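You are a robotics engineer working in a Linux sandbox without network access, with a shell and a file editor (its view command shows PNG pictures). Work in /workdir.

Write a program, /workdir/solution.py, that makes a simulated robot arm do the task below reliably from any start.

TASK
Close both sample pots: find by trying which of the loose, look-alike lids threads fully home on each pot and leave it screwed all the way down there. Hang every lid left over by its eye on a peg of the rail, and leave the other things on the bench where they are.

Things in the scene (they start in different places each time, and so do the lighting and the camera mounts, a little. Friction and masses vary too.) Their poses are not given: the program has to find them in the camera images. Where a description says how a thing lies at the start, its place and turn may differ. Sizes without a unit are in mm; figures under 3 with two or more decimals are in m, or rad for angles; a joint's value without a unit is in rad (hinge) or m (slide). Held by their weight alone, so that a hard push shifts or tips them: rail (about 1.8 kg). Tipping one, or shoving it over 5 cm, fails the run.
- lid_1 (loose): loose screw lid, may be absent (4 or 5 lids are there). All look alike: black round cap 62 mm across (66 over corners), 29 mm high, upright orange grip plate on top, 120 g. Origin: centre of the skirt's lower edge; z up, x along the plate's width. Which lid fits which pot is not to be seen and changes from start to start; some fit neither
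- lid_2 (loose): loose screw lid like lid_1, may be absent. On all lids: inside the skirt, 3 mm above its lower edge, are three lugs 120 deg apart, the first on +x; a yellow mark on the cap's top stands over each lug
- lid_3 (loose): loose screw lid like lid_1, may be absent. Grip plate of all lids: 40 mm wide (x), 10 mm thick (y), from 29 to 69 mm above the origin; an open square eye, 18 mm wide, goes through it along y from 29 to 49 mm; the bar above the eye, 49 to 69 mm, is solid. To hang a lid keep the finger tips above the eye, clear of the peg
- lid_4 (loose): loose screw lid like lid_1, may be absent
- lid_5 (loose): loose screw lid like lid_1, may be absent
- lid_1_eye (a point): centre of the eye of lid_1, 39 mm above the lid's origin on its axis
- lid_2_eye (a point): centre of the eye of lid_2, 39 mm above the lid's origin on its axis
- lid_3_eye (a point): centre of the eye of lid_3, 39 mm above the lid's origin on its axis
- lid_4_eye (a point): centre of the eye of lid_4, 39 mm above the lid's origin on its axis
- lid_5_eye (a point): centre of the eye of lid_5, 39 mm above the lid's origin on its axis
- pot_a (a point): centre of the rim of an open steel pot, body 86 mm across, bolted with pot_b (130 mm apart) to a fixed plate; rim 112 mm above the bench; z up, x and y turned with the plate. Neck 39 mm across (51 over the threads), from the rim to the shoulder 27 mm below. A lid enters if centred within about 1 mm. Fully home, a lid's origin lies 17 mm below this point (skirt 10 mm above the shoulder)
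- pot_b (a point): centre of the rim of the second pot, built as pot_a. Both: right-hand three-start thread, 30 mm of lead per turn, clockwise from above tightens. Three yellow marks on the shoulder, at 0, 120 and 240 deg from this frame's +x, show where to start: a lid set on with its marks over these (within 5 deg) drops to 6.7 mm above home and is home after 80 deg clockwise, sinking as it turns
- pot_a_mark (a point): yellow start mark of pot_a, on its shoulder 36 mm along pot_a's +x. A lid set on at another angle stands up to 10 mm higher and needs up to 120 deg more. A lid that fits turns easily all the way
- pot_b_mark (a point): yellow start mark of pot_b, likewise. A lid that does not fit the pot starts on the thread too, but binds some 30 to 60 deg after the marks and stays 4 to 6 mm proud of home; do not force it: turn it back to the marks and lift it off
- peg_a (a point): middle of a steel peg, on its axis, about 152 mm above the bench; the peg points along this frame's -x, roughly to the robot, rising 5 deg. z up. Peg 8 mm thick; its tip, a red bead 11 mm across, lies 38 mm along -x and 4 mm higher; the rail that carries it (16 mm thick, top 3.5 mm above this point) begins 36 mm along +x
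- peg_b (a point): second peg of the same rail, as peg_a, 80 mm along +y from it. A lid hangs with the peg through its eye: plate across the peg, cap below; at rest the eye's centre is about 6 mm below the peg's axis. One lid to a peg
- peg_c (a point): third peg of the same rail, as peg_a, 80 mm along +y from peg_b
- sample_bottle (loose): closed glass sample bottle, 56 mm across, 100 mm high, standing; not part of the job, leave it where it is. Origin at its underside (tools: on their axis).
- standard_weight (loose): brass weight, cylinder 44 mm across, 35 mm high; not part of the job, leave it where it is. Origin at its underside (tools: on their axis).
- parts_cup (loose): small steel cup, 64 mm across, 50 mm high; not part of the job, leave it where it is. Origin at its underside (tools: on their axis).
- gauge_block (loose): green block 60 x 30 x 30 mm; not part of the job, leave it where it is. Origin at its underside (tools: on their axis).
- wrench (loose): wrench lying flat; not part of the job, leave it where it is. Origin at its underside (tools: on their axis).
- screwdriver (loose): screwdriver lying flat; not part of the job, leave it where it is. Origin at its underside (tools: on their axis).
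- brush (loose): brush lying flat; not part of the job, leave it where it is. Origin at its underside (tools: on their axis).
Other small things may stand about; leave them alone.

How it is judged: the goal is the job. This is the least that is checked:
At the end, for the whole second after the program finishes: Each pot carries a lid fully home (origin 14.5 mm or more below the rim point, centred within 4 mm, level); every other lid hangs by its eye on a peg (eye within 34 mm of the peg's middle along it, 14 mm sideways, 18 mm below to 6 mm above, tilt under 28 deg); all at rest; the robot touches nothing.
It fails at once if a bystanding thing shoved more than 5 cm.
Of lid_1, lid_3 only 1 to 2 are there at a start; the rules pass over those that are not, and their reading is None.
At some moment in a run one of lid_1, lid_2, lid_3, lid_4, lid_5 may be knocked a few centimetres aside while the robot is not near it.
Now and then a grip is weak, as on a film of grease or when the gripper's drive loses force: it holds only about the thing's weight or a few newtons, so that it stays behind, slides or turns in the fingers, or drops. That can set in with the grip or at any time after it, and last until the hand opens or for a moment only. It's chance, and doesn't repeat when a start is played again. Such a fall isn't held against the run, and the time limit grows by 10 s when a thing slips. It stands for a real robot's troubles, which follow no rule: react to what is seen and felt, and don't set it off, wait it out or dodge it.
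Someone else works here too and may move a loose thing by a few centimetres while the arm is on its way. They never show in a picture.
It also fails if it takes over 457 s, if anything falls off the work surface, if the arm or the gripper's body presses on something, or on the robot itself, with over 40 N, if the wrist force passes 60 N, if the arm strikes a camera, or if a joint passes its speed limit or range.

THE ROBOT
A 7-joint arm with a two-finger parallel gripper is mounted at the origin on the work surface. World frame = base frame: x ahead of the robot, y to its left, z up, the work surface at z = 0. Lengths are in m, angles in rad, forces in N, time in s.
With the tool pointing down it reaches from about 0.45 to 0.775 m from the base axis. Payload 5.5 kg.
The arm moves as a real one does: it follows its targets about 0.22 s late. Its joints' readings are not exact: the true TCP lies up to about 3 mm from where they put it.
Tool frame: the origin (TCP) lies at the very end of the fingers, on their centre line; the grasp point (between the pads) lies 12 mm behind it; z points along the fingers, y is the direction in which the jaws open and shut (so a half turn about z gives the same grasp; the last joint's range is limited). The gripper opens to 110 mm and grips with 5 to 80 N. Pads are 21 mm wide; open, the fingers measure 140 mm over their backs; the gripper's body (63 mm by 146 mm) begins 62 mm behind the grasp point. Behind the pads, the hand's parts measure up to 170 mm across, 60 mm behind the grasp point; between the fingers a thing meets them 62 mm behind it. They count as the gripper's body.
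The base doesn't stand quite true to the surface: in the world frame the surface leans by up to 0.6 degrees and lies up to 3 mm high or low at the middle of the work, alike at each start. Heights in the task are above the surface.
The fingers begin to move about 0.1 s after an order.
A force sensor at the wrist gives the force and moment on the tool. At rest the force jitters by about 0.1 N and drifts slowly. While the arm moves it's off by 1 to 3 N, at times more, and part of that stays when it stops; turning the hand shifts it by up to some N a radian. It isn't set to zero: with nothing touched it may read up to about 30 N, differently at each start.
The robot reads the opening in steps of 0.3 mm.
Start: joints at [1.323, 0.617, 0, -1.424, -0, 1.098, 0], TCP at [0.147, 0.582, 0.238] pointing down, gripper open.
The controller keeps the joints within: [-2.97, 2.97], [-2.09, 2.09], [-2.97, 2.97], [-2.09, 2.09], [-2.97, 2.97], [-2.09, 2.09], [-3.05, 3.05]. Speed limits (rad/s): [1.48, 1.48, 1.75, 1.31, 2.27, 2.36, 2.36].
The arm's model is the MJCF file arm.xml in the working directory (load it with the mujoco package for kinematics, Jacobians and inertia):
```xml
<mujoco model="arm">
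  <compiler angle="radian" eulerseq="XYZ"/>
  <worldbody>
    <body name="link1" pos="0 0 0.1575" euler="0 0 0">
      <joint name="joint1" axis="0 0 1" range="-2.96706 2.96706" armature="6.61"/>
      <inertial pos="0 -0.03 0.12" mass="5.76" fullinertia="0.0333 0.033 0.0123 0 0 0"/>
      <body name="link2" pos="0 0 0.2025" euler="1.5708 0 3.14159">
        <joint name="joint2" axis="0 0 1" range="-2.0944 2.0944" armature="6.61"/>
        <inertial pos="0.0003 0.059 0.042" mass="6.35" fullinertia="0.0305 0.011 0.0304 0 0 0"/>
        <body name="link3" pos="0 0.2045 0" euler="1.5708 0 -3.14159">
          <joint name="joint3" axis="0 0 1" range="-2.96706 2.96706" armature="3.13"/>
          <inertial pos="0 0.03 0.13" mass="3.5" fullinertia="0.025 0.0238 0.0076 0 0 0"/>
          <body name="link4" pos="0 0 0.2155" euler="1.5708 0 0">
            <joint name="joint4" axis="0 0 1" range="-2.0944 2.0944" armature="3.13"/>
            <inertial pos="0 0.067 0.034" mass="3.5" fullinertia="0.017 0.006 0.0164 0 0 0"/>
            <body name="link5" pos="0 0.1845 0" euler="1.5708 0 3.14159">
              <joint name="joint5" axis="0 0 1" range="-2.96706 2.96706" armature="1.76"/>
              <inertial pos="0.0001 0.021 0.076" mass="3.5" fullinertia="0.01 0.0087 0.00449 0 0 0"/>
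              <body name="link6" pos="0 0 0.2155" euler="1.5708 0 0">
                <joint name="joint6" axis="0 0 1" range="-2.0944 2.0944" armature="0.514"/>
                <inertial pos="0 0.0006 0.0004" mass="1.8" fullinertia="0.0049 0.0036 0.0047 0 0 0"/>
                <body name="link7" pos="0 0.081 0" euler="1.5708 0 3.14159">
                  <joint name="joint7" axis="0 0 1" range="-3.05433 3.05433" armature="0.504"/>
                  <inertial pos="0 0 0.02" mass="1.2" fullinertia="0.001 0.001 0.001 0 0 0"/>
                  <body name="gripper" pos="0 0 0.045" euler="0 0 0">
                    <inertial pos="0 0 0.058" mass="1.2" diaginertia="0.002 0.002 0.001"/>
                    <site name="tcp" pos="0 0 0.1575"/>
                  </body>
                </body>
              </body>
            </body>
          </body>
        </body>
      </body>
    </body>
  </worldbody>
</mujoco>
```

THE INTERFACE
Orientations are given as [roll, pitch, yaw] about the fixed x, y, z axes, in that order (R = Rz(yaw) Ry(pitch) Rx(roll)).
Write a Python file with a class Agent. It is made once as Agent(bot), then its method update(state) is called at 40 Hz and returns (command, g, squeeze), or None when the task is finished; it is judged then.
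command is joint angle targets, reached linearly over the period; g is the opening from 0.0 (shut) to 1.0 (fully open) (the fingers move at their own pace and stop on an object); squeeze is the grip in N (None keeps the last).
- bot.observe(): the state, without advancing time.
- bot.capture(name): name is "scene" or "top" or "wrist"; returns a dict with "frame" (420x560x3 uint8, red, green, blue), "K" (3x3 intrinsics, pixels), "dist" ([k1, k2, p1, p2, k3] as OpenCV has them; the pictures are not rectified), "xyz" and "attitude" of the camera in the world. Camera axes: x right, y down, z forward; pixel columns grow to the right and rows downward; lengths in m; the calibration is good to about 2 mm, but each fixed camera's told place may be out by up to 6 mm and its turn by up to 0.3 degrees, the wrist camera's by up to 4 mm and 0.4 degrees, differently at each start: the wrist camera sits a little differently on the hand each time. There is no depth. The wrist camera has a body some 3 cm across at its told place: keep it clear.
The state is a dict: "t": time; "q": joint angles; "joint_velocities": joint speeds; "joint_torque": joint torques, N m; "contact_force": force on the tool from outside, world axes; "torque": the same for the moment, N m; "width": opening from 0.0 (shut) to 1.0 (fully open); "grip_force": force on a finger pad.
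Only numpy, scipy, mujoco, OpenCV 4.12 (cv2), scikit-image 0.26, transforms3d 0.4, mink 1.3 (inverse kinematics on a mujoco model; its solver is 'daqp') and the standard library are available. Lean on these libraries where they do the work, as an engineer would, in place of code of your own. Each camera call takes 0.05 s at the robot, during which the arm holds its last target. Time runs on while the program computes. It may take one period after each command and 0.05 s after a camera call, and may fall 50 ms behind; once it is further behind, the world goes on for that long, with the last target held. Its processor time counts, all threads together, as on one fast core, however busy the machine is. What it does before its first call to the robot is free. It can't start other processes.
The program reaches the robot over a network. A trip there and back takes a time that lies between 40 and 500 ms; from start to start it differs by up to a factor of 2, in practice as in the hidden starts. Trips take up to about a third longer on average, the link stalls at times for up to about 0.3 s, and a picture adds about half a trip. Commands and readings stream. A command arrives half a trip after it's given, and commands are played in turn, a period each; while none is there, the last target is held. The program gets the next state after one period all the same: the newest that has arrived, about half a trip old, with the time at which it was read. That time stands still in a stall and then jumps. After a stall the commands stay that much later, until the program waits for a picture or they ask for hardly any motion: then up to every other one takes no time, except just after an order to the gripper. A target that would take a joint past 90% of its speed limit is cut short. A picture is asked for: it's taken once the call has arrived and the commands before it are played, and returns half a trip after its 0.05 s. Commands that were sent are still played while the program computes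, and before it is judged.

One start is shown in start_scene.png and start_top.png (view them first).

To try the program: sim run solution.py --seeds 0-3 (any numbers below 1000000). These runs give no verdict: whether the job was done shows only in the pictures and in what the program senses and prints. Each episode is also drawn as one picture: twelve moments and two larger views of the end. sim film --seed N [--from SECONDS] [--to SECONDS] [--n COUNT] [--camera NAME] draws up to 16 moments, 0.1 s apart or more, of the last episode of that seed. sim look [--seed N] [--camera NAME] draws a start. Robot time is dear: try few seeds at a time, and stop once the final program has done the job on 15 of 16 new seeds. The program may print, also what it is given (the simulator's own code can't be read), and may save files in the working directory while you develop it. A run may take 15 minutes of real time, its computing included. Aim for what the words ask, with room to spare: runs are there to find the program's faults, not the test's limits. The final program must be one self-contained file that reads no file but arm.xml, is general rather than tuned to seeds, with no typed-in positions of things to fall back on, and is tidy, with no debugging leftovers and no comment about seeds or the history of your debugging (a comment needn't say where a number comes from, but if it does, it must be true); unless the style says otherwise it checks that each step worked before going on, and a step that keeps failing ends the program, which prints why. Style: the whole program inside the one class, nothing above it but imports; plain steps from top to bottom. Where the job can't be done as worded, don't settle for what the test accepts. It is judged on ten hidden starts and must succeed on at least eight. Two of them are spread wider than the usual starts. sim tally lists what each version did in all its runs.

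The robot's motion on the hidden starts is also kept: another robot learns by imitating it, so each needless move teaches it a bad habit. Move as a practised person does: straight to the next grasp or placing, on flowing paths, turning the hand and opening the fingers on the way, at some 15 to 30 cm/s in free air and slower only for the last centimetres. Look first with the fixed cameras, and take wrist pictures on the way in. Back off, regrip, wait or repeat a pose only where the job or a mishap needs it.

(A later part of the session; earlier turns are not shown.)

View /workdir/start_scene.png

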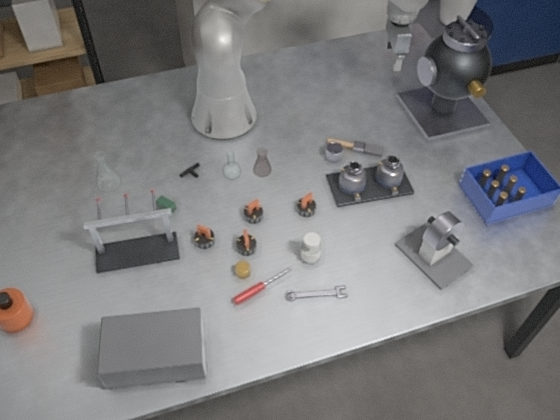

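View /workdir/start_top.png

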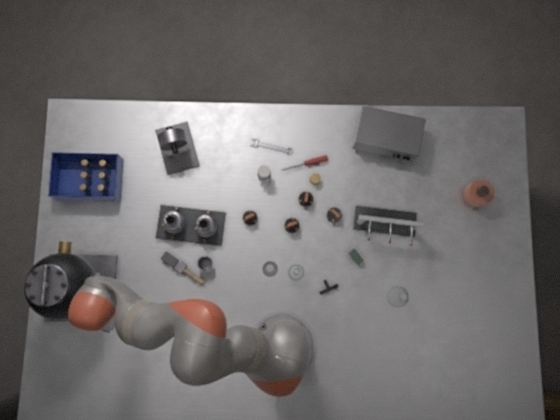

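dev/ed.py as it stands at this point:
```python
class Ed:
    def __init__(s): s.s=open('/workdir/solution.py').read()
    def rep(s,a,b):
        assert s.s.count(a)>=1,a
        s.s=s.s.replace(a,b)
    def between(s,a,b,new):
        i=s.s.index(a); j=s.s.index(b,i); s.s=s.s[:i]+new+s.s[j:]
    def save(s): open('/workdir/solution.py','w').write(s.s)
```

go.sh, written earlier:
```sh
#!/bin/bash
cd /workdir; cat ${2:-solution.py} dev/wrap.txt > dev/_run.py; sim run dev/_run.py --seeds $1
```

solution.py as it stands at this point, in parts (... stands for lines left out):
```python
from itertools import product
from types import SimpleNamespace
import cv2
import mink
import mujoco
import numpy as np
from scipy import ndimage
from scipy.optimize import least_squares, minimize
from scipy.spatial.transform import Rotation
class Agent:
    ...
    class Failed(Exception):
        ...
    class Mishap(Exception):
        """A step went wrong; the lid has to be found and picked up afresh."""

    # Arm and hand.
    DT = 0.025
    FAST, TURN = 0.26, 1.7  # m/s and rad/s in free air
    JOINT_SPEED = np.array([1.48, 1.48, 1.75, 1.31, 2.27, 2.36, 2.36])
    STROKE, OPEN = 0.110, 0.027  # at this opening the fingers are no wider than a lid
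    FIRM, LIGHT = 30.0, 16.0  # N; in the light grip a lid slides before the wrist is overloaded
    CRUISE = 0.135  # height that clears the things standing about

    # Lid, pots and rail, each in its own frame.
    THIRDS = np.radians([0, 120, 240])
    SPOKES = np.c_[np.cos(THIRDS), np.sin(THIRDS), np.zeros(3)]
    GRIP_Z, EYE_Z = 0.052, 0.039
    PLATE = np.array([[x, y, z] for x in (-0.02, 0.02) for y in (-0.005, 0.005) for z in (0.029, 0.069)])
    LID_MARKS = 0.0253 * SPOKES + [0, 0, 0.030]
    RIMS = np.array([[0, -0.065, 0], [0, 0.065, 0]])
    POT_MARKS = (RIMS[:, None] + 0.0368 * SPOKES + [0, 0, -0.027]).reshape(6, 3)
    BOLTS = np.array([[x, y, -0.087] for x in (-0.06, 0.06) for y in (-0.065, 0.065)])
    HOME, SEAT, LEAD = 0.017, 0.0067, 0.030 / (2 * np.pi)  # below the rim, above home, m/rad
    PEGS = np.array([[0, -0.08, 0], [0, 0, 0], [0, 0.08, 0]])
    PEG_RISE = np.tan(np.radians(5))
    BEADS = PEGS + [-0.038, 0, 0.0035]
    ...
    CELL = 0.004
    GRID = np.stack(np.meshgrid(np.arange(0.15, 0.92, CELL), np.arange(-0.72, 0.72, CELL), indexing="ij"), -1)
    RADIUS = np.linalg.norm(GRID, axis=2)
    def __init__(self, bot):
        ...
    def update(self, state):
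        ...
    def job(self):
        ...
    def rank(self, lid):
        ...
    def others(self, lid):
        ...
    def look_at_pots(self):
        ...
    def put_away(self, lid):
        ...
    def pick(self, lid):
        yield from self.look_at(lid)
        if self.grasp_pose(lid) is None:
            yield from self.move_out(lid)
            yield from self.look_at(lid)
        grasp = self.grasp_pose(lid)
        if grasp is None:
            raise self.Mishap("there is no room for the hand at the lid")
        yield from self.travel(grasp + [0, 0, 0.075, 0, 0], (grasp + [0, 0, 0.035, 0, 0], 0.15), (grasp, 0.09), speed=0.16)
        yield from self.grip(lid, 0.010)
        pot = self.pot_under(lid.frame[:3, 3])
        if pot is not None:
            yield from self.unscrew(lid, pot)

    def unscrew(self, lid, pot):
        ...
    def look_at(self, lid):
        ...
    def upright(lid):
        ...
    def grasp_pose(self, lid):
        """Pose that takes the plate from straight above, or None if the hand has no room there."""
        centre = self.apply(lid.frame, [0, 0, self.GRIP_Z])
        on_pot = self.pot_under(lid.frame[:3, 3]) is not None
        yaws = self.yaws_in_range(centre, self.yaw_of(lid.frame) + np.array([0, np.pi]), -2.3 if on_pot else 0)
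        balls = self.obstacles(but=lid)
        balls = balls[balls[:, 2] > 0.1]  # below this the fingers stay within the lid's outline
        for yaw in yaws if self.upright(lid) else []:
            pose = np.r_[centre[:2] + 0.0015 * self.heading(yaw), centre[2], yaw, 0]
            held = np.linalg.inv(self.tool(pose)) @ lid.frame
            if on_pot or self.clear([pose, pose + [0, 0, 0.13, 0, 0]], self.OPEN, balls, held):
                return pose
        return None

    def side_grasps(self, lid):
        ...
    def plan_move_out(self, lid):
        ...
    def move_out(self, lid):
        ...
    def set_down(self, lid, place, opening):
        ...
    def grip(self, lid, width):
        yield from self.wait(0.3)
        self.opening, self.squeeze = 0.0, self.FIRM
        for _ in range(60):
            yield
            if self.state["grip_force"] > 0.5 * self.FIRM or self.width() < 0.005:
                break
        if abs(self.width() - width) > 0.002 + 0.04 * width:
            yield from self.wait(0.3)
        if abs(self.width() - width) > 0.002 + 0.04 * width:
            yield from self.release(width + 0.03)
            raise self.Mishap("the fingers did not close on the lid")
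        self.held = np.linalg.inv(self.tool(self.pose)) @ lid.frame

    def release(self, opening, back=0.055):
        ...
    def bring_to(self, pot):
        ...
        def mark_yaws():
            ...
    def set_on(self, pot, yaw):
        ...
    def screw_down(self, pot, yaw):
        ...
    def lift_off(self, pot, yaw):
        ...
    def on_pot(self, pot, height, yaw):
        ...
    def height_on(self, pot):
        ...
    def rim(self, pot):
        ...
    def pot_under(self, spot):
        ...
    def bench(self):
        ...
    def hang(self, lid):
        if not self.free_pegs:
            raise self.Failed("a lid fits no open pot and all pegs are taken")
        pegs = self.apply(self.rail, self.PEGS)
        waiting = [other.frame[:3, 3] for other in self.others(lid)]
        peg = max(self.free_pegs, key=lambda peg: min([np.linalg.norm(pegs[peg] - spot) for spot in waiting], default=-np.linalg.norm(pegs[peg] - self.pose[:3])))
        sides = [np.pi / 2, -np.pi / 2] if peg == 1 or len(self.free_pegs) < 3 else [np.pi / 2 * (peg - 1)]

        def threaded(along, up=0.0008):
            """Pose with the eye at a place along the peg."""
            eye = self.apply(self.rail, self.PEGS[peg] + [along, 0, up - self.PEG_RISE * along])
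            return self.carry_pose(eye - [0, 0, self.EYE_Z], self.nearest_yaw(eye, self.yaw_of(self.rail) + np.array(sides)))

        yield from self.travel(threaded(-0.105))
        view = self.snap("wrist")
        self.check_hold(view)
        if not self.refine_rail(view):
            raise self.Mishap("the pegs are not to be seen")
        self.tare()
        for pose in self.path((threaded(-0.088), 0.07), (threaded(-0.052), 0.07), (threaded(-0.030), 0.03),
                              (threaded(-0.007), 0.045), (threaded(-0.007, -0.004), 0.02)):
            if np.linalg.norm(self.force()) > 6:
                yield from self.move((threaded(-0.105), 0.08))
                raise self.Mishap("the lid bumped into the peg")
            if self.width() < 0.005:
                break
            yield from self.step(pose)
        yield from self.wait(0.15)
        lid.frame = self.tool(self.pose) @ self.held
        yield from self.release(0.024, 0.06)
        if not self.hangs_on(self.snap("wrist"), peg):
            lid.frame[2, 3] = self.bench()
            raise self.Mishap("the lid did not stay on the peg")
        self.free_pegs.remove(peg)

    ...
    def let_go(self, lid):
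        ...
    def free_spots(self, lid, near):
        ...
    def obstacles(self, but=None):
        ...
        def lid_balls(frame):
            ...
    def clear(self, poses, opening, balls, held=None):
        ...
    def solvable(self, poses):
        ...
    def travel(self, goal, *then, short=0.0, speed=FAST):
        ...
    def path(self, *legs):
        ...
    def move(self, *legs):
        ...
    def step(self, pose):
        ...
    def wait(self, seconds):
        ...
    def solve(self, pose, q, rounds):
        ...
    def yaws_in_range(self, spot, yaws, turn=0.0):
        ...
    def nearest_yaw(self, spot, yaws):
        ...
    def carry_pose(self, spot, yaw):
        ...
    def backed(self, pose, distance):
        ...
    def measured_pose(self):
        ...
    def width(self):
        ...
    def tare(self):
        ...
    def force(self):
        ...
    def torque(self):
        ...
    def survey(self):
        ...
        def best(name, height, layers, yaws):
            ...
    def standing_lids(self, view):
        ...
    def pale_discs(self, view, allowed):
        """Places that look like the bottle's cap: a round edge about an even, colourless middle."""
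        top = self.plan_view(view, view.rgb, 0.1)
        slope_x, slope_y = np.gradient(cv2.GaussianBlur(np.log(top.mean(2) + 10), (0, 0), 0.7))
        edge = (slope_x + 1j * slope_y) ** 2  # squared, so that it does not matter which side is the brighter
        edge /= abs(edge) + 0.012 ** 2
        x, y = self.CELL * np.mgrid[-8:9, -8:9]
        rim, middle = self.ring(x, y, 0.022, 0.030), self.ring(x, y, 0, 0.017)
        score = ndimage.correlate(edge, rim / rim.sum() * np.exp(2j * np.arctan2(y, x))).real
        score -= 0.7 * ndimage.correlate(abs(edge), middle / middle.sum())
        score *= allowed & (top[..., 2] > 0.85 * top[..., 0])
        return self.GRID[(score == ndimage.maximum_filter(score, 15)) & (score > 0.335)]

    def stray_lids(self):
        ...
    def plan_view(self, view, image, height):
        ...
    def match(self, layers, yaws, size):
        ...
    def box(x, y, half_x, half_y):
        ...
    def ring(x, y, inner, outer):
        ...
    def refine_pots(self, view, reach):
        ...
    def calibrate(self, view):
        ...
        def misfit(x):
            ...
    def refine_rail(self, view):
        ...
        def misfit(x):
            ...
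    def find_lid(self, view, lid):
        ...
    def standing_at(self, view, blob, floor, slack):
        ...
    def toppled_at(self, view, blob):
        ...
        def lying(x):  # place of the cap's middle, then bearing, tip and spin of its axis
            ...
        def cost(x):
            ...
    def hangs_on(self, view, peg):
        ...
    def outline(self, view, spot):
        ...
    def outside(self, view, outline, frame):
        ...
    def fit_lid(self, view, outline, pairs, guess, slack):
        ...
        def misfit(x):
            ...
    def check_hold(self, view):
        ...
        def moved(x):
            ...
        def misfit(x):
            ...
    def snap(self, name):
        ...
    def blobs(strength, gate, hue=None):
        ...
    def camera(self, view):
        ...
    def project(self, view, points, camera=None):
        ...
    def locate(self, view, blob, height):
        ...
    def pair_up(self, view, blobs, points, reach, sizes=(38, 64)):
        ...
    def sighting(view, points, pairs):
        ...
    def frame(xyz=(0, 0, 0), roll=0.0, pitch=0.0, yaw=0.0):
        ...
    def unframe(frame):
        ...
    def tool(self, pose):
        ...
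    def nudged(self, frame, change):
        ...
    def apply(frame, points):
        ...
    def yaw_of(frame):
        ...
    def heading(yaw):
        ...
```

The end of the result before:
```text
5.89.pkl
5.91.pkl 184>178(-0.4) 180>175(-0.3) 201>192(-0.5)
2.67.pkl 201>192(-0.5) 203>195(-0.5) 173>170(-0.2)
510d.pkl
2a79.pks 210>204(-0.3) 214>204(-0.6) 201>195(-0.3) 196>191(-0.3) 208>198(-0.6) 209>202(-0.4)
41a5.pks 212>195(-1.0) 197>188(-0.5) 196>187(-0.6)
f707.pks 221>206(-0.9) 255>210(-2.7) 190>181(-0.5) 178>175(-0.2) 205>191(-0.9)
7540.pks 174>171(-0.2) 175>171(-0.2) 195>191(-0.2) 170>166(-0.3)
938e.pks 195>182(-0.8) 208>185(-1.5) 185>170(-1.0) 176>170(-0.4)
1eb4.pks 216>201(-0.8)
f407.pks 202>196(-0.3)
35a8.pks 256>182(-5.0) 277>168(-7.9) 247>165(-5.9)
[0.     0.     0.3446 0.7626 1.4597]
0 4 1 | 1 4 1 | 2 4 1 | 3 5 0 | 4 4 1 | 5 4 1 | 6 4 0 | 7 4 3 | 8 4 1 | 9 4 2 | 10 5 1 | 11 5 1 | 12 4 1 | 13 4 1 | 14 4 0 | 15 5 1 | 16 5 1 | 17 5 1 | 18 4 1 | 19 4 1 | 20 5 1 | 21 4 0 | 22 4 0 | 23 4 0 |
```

```bash
cd /workdir/dev && cat > e3.py <<'E'
from ed import Ed
e=Ed()
e.rep("    STROKE, OPEN = 0.110, 0.027  # at this opening the fingers are no wider than a lid\n","    STROKE, OPEN, NARROW = 0.110, 0.040, 0.027  # at the narrow opening the fingers are no wider than a lid\n")
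e.rep("        yield from self.travel(grasp + [0, 0, 0.075","        self.opening = self.NARROW\n        yield from self.travel(grasp + [0, 0, 0.075")
e.rep("0.13, 0, 0]], self.OPEN, balls, held)","0.13, 0, 0]], self.NARROW, balls, held)")
e.rep("self.release(0.024, 0.06)","self.release(self.NARROW, 0.06)")
e.rep("(top[..., 2] > 0.85 * top[..., 0])","(top[..., 2] > 0.85 * top[..., 0]) & (top[..., 2] > 0.7 * np.median(top))")
e.rep("yield from self.release(width + 0.03)","yield from self.release(opening)")
e.rep("""        self.opening, self.squeeze = 0.0, self.FIRM
        for _""","""        opening, self.opening, self.squeeze = self.opening, 0.0, self.FIRM
        for _""")
e.save()
E
python e3.py; cd ..; dev/go.sh 6,10,11,12 | grep -v -E '^    (pots|rail|   stand|bottomed)'
```

```text
seed 6: stopped at 26.51 s: the force at the wrist passed 60 N (26.51 s, 0.81 s of it while the program computed)
  peaks (forces smoothed over 0.04 s; joint_speed as a share of its limit): {'wrist_N': 65.63, 'joint_speed': 0.65}
  printed:
    /workdir/data/run_1799222230.15_44ef.pks
    lid [  465.2712    -6.4857     0.5958     2.1741     0.1762 -1700.3971] [ 2.5423  5.6717 -0.1969]
    hold 1 [-0.9343 -1.7458 -0.0937] pitch 0.4 [-0.  0.] edge -0.3 dx -0.6
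    seat 0.6 [-0.8731 -0.3604  4.6108]
    tight [121.45   112.7185] -0.0 [ 3.6814  0.4448 -6.1337] 0.17
    lid [  621.3391   -80.1376     1.9731     1.1071     1.5576 -3141.1204] [2.6102 4.0198 1.1804]
    26 s: the lid slipped out of the fingers
seed 10: ran (103.94 s, 0.98 s of it while the program computed)
  peaks (forces smoothed over 0.04 s; joint_speed as a share of its limit): {'wrist_N': 23.05, 'joint_speed': 0.72}; upsets: ['lid_3 knocked at 50.5 s']
  printed:
    /workdir/data/run_1799222229.84_f5c4.pks
    lid [ 427.334   148.2423   -2.5685    0.6695   -0.0899 -684.6892] [4.3224 0.4069 0.4445]
    hold 1 [-2.5532  4.021   0.0428] pitch 0.1 [0. 0.] edge -0.0 dx 1.0
    16 s: the lid slid in the fingers as it was set on
    lid [ 491.9672  276.6451   99.7988  -16.8509   -6.0965 1937.5739] [0.6934 0.224  4.407 ]
    hold 2 [-1.5551 -0.1294 -0.2699] pitch -0.3 [-0.1 -0.3  0.1  0.3] edge 0.0 dx -0.0
    seat 1.8 [-0.1299 -0.0407  4.8553]
    tight [48.65   41.3392] 5.8 [ 0.8829  1.2611 -4.3419] 0.13
    hold 2 [-1.0043 -0.3485  0.3391] pitch -0.3 [-0.2 -0.7  0.2  0.4] edge 0.1 dx 0.3
    seat 1.2 [-0.4422 -0.1101  4.753 ]
    tight [39.55  28.101] 5.4 [-0.6449 -0.9857 11.814 ] 0.09
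    hold 2 [-1.1756 -0.3703  0.3155] pitch -0.2 [-0.2 -0.5  0.2  0.4] edge 0.1 dx -0.1
    hung [  0.1111   3.8573   0.0998  79.9259 -15.4415  -7.7621] 0.19407223703169052
    lid [ 602.6131   57.4488   -2.1453    0.2644    0.7682 2537.803 ] [ 7.6015 -6.3866  0.8677]
    hold 1 [-2.0071 -0.2153 -0.0312] pitch 0.3 [-0.  0.] edge -0.3 dx 0.5
    seat 0.0 [-0.4291 -0.6269  5.531 ]
    tight [106.05    95.2898] -0.2 [-0.8053 -0.612  17.572 ] 0.12
    lid [ 446.4147  -32.9156   -3.1077    1.5385    0.2278 -988.2206] [ 3.4031 -4.7509 -0.0947]
    hold 1 [-2.2057  0.0023  0.0771] pitch -0.2 [ 0. -0.] edge 0.2 dx 0.7
    seat 0.9 [-0.9664 -0.1888  4.8886]
    tight [116.2    109.1229] 0.1 [-0.1082  0.3559 -2.1347] 0.11
    lid [  656.1388  -162.9378    -2.0073     0.2444     0.4652 -2704.456 ] [ 5.1272 -2.7732  1.0057]
    hold 2 [-2.4806  0.1604 -1.4726] pitch 0.2 [-0.2 -0.2  0.2  0.2] edge 0.1 dx -1.0
    hung [  0.1574   3.5171   0.2815  69.8517 -14.0161   4.407 ] 0.1329407011789101
    lid [  412.4524  -200.7654    -2.5651     1.3675     0.0481 -2125.7596] [ 5.4408 -0.6008  0.4479]
    hold 2 [-2.1984  0.0788 -0.5668] pitch -0.2 [-0.2 -0.2  0.2  0.1] edge 0.3 dx -0.7
    hung [  0.1374   4.7021   0.4599  87.3107 -22.5207   8.806 ] 0.1859705621157559
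    Done: both pots are closed and the other lids hang on the rail.
seed 11: ran (136.42 s, 0.96 s of it while the program computed)
  peaks (forces smoothed over 0.04 s; joint_speed as a share of its limit): {'wrist_N': 27.22, 'joint_speed': 0.73}; upsets: ['lid_4 knocked at 25.7 s']
  printed:
    /workdir/data/run_1799222230.05_ce33.pks
    lid [562.9637  95.0617  -2.411   -0.301    0.1732 688.4253] [ 0.793  -3.2526  0.0764]
    hold 1 [-2.9226 -1.8758 -0.0009] pitch 0.4 [-0.  0.] edge -0.2 dx 1.4
    15 s: the lid slid in the fingers as it was set on
    lid [ 474.7326  251.8677   99.6492  -28.8223  -24.698  1794.679 ] [-2.5223  0.7185  4.3908]
    hold 2 [-0.4947 -0.2731  0.1922] pitch -1.5 [ 0.1 -0.6 -0.1  0.5] edge -0.0 dx 1.0
    seat 1.6 [-0.1986  0.2619  5.1971]
    tight [51.1    44.5882] 5.6 [-1.1535  3.2714 -4.0559] 0.19
    hold 2 [-0.6507 -0.7028  2.5055] pitch -1.8 [-0.1 -0.9  0.1  0.6] edge 0.1 dx 0.2
    seat 0.5 [-0.5703 -1.0268  5.2052]
    tight [50.4    43.8958] 5.7 [-0.8894  2.7223 -4.7986] 0.14
    hold 2 [-0.4205 -0.6616  0.0834] pitch -1.9 [-0.2 -0.9  0.1  0.4] edge 0.3 dx -0.2
    hung [  1.4079   2.7107   0.4338  68.6091 -41.1408 -10.8574] 0.3409188711183617
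    lid [527.7844  21.6561  -2.222    0.6854  -1.2181 622.1296] [53.6137 15.3418  0.2654]
    lid [528.912   20.4689  -2.5232  -1.6775  -0.1748 622.4146] [ 1.1276 -1.1872 -0.3011]
    hold 1 [-0.3509 -0.1257 -0.1268] pitch 0.6 [-0.  0.] edge -0.5 dx -1.2
    62 s: the lid slid in the fingers as it was set on
    lid [ 476.1183  256.6542  100.0581  -25.025    16.2071 1777.5207] [-0.9117  4.908   5.0288]
    hold 2 [-0.0442 -0.1503  0.5756] pitch 2.1 [ 0.2 -0.2 -0.2  0.5] edge -1.0 dx 1.6
    seat 1.5 [-0.4522 -0.0341  4.8482]
    tight [53.2    46.2361] 5.5 [-1.6891  3.2962 -5.126 ] 0.24
    hold 2 [-0.6324 -0.5832 -1.5827] pitch 2.1 [-0.2 -0.6  0.2  0.6] edge -0.2 dx 0.3
    seat 1.7 [-0.5013 -0.6289  5.152 ]
    tight [115.15  108.645] 0.1 [ 0.2148  2.833  -5.0652] 0.18
    lid [  547.3619   -68.573     -3.7948     0.648     -0.4507 -1382.3687] [ 5.1912  5.1127 -1.3074]
    hold 1 [ 0.8877 -0.2753 -0.1377] pitch 0.4 [-0.  0.] edge -0.4 dx -2.4
    seat -0.9 [-0.4255 -0.3061  4.606 ]
    tight [119.7    111.6728] -0.1 [-1.0618  2.0038 -4.8425] 0.2
    lid [ 432.7599 -141.7942   -4.3251   -3.5994    0.1226 2360.8591] [ 2.5892  3.8916 -1.8377]
    hold 2 [-0.2211 -0.3772 -0.7383] pitch 0.1 [-0.1 -0.5  0.1  0.4] edge -0.0 dx 1.3
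    hung [  3.2145   3.1412  -0.0197  56.5288 -45.7029 -28.95  ] 0.16240820306441606
    lid [ 520.3263 -206.1486   -4.223    -3.5328   -0.7196  379.3137] [ 2.1556  7.5372 -1.7356]
    lid [ 441.7621 -200.977    -3.9648   -0.7318    0.0564  381.2737] [-0.4086 -3.2913  0.2697]
    hold 1 [-1.3707 -0.2761 -0.1186] pitch 1.0 [-0.   0.1] edge -0.6 dx -0.3
    hung [ -1.6756   4.0761  -0.022   79.507   27.4478 -11.8011] 0.16765687270395802
    Done: both pots are closed and the other lids hang on the rail.
seed 12: ran (94.22 s, 0.96 s of it while the program computed)
  peaks (forces smoothed over 0.04 s; joint_speed as a share of its limit): {'wrist_N': 30.06, 'joint_speed': 0.7}; upsets: ['lid_3 knocked at 37.2 s']
  printed:
    /workdir/data/run_1799222230.07_5403.pks
    lid [  503.2936   -21.9041     0.2477    -0.1184     0.0248 -2608.9254] [1.1028 5.3646 0.6752]
    hold 2 [-2.166  -0.1151 -1.1669] pitch 0.2 [-0.2  0.   0.2 -0. ] edge 0.1 dx -0.6
    seat 1.9 [-1.2271 -0.2563  4.8671]
    tight [53.9    45.8872] 5.7 [ 1.8659  0.0782 -9.7478] 0.24
    hold 2 [-1.3726 -0.2661 -1.3116] pitch 0.6 [-0.2  0.1  0.2 -0.1] edge -0.0 dx -0.2
    seat 2.7 [-0.8042 -0.4479  7.7908]
    tight [54.6    47.0537] 5.6 [ 0.1059 -0.3053 -6.5208] 0.22
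    hold 2 [-1.5043 -0.2365 -0.8805] pitch 0.7 [-0.2  0.   0.2 -0. ] edge 0.1 dx 0.1
    hung [  0.3987   4.5863   0.1589  87.4127 -15.7163  -2.6048] 0.4008604492030372
    lid [  645.0512     1.9351     0.8522     0.1448     0.5286 -2709.4805] [-1.1397  5.2038  1.2798]
    hold 2 [-1.7275 -0.1714 -1.5311] pitch 0.3 [-0.2 -0.3  0.2  0.3] edge -0.0 dx -0.2
    seat 1.2 [-0.8902  0.0928  4.846 ]
    tight [110.95   100.1887] -0.4 [-2.6904 -1.4137 30.9794] 0.2
    lid [  562.6485  -107.7192    -0.0052     0.2973     0.1714 -3021.8381] [0.4577 3.5495 0.4223]
    hold 2 [-2.3115 -0.1208 -2.036 ] pitch 0.3 [-0.2 -0.3  0.2  0.2] edge -0.0 dx -0.8
    seat 2.7 [-0.7027 -0.5772  5.8768]
    tight [57.75   49.6213] 5.5 [ 1.6183 -0.9292 -9.7101] 0.34
    hold 2 [-2.0262 -0.0894 -1.6075] pitch 1.0 [-0.2 -0.3  0.2  0.3] edge -0.2 dx 0.0
    hung [  0.4789   4.4852   0.6777  81.3404 -20.2794  13.127 ] 0.19506832143088104
    lid [ 663.0389 -147.4964    0.3288    0.9315   -0.0378 -347.3075] [0.8481 3.7723 0.7564]
    hold 1 [-1.4178 -0.2024 -0.1021] pitch 0.8 [-0.   0.1] edge -0.5 dx -0.2
    seat 0.3 [-0.6195 -0.3211  4.5203]
    tight [119.7    112.2684] 0.0 [-0.2712  1.1117 -5.7226] 0.23
    Done: both pots are closed and the other lids hang on the rail.
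seed 6 drawn, picture: /workdir/pics/film_47_6.png
seed 10 drawn, picture: /workdir/pics/film_47_10.png
seed 11 drawn, picture: /workdir/pics/film_47_11.png
seed 12 drawn, picture: /workdir/pics/film_47_12.png
4 run
```

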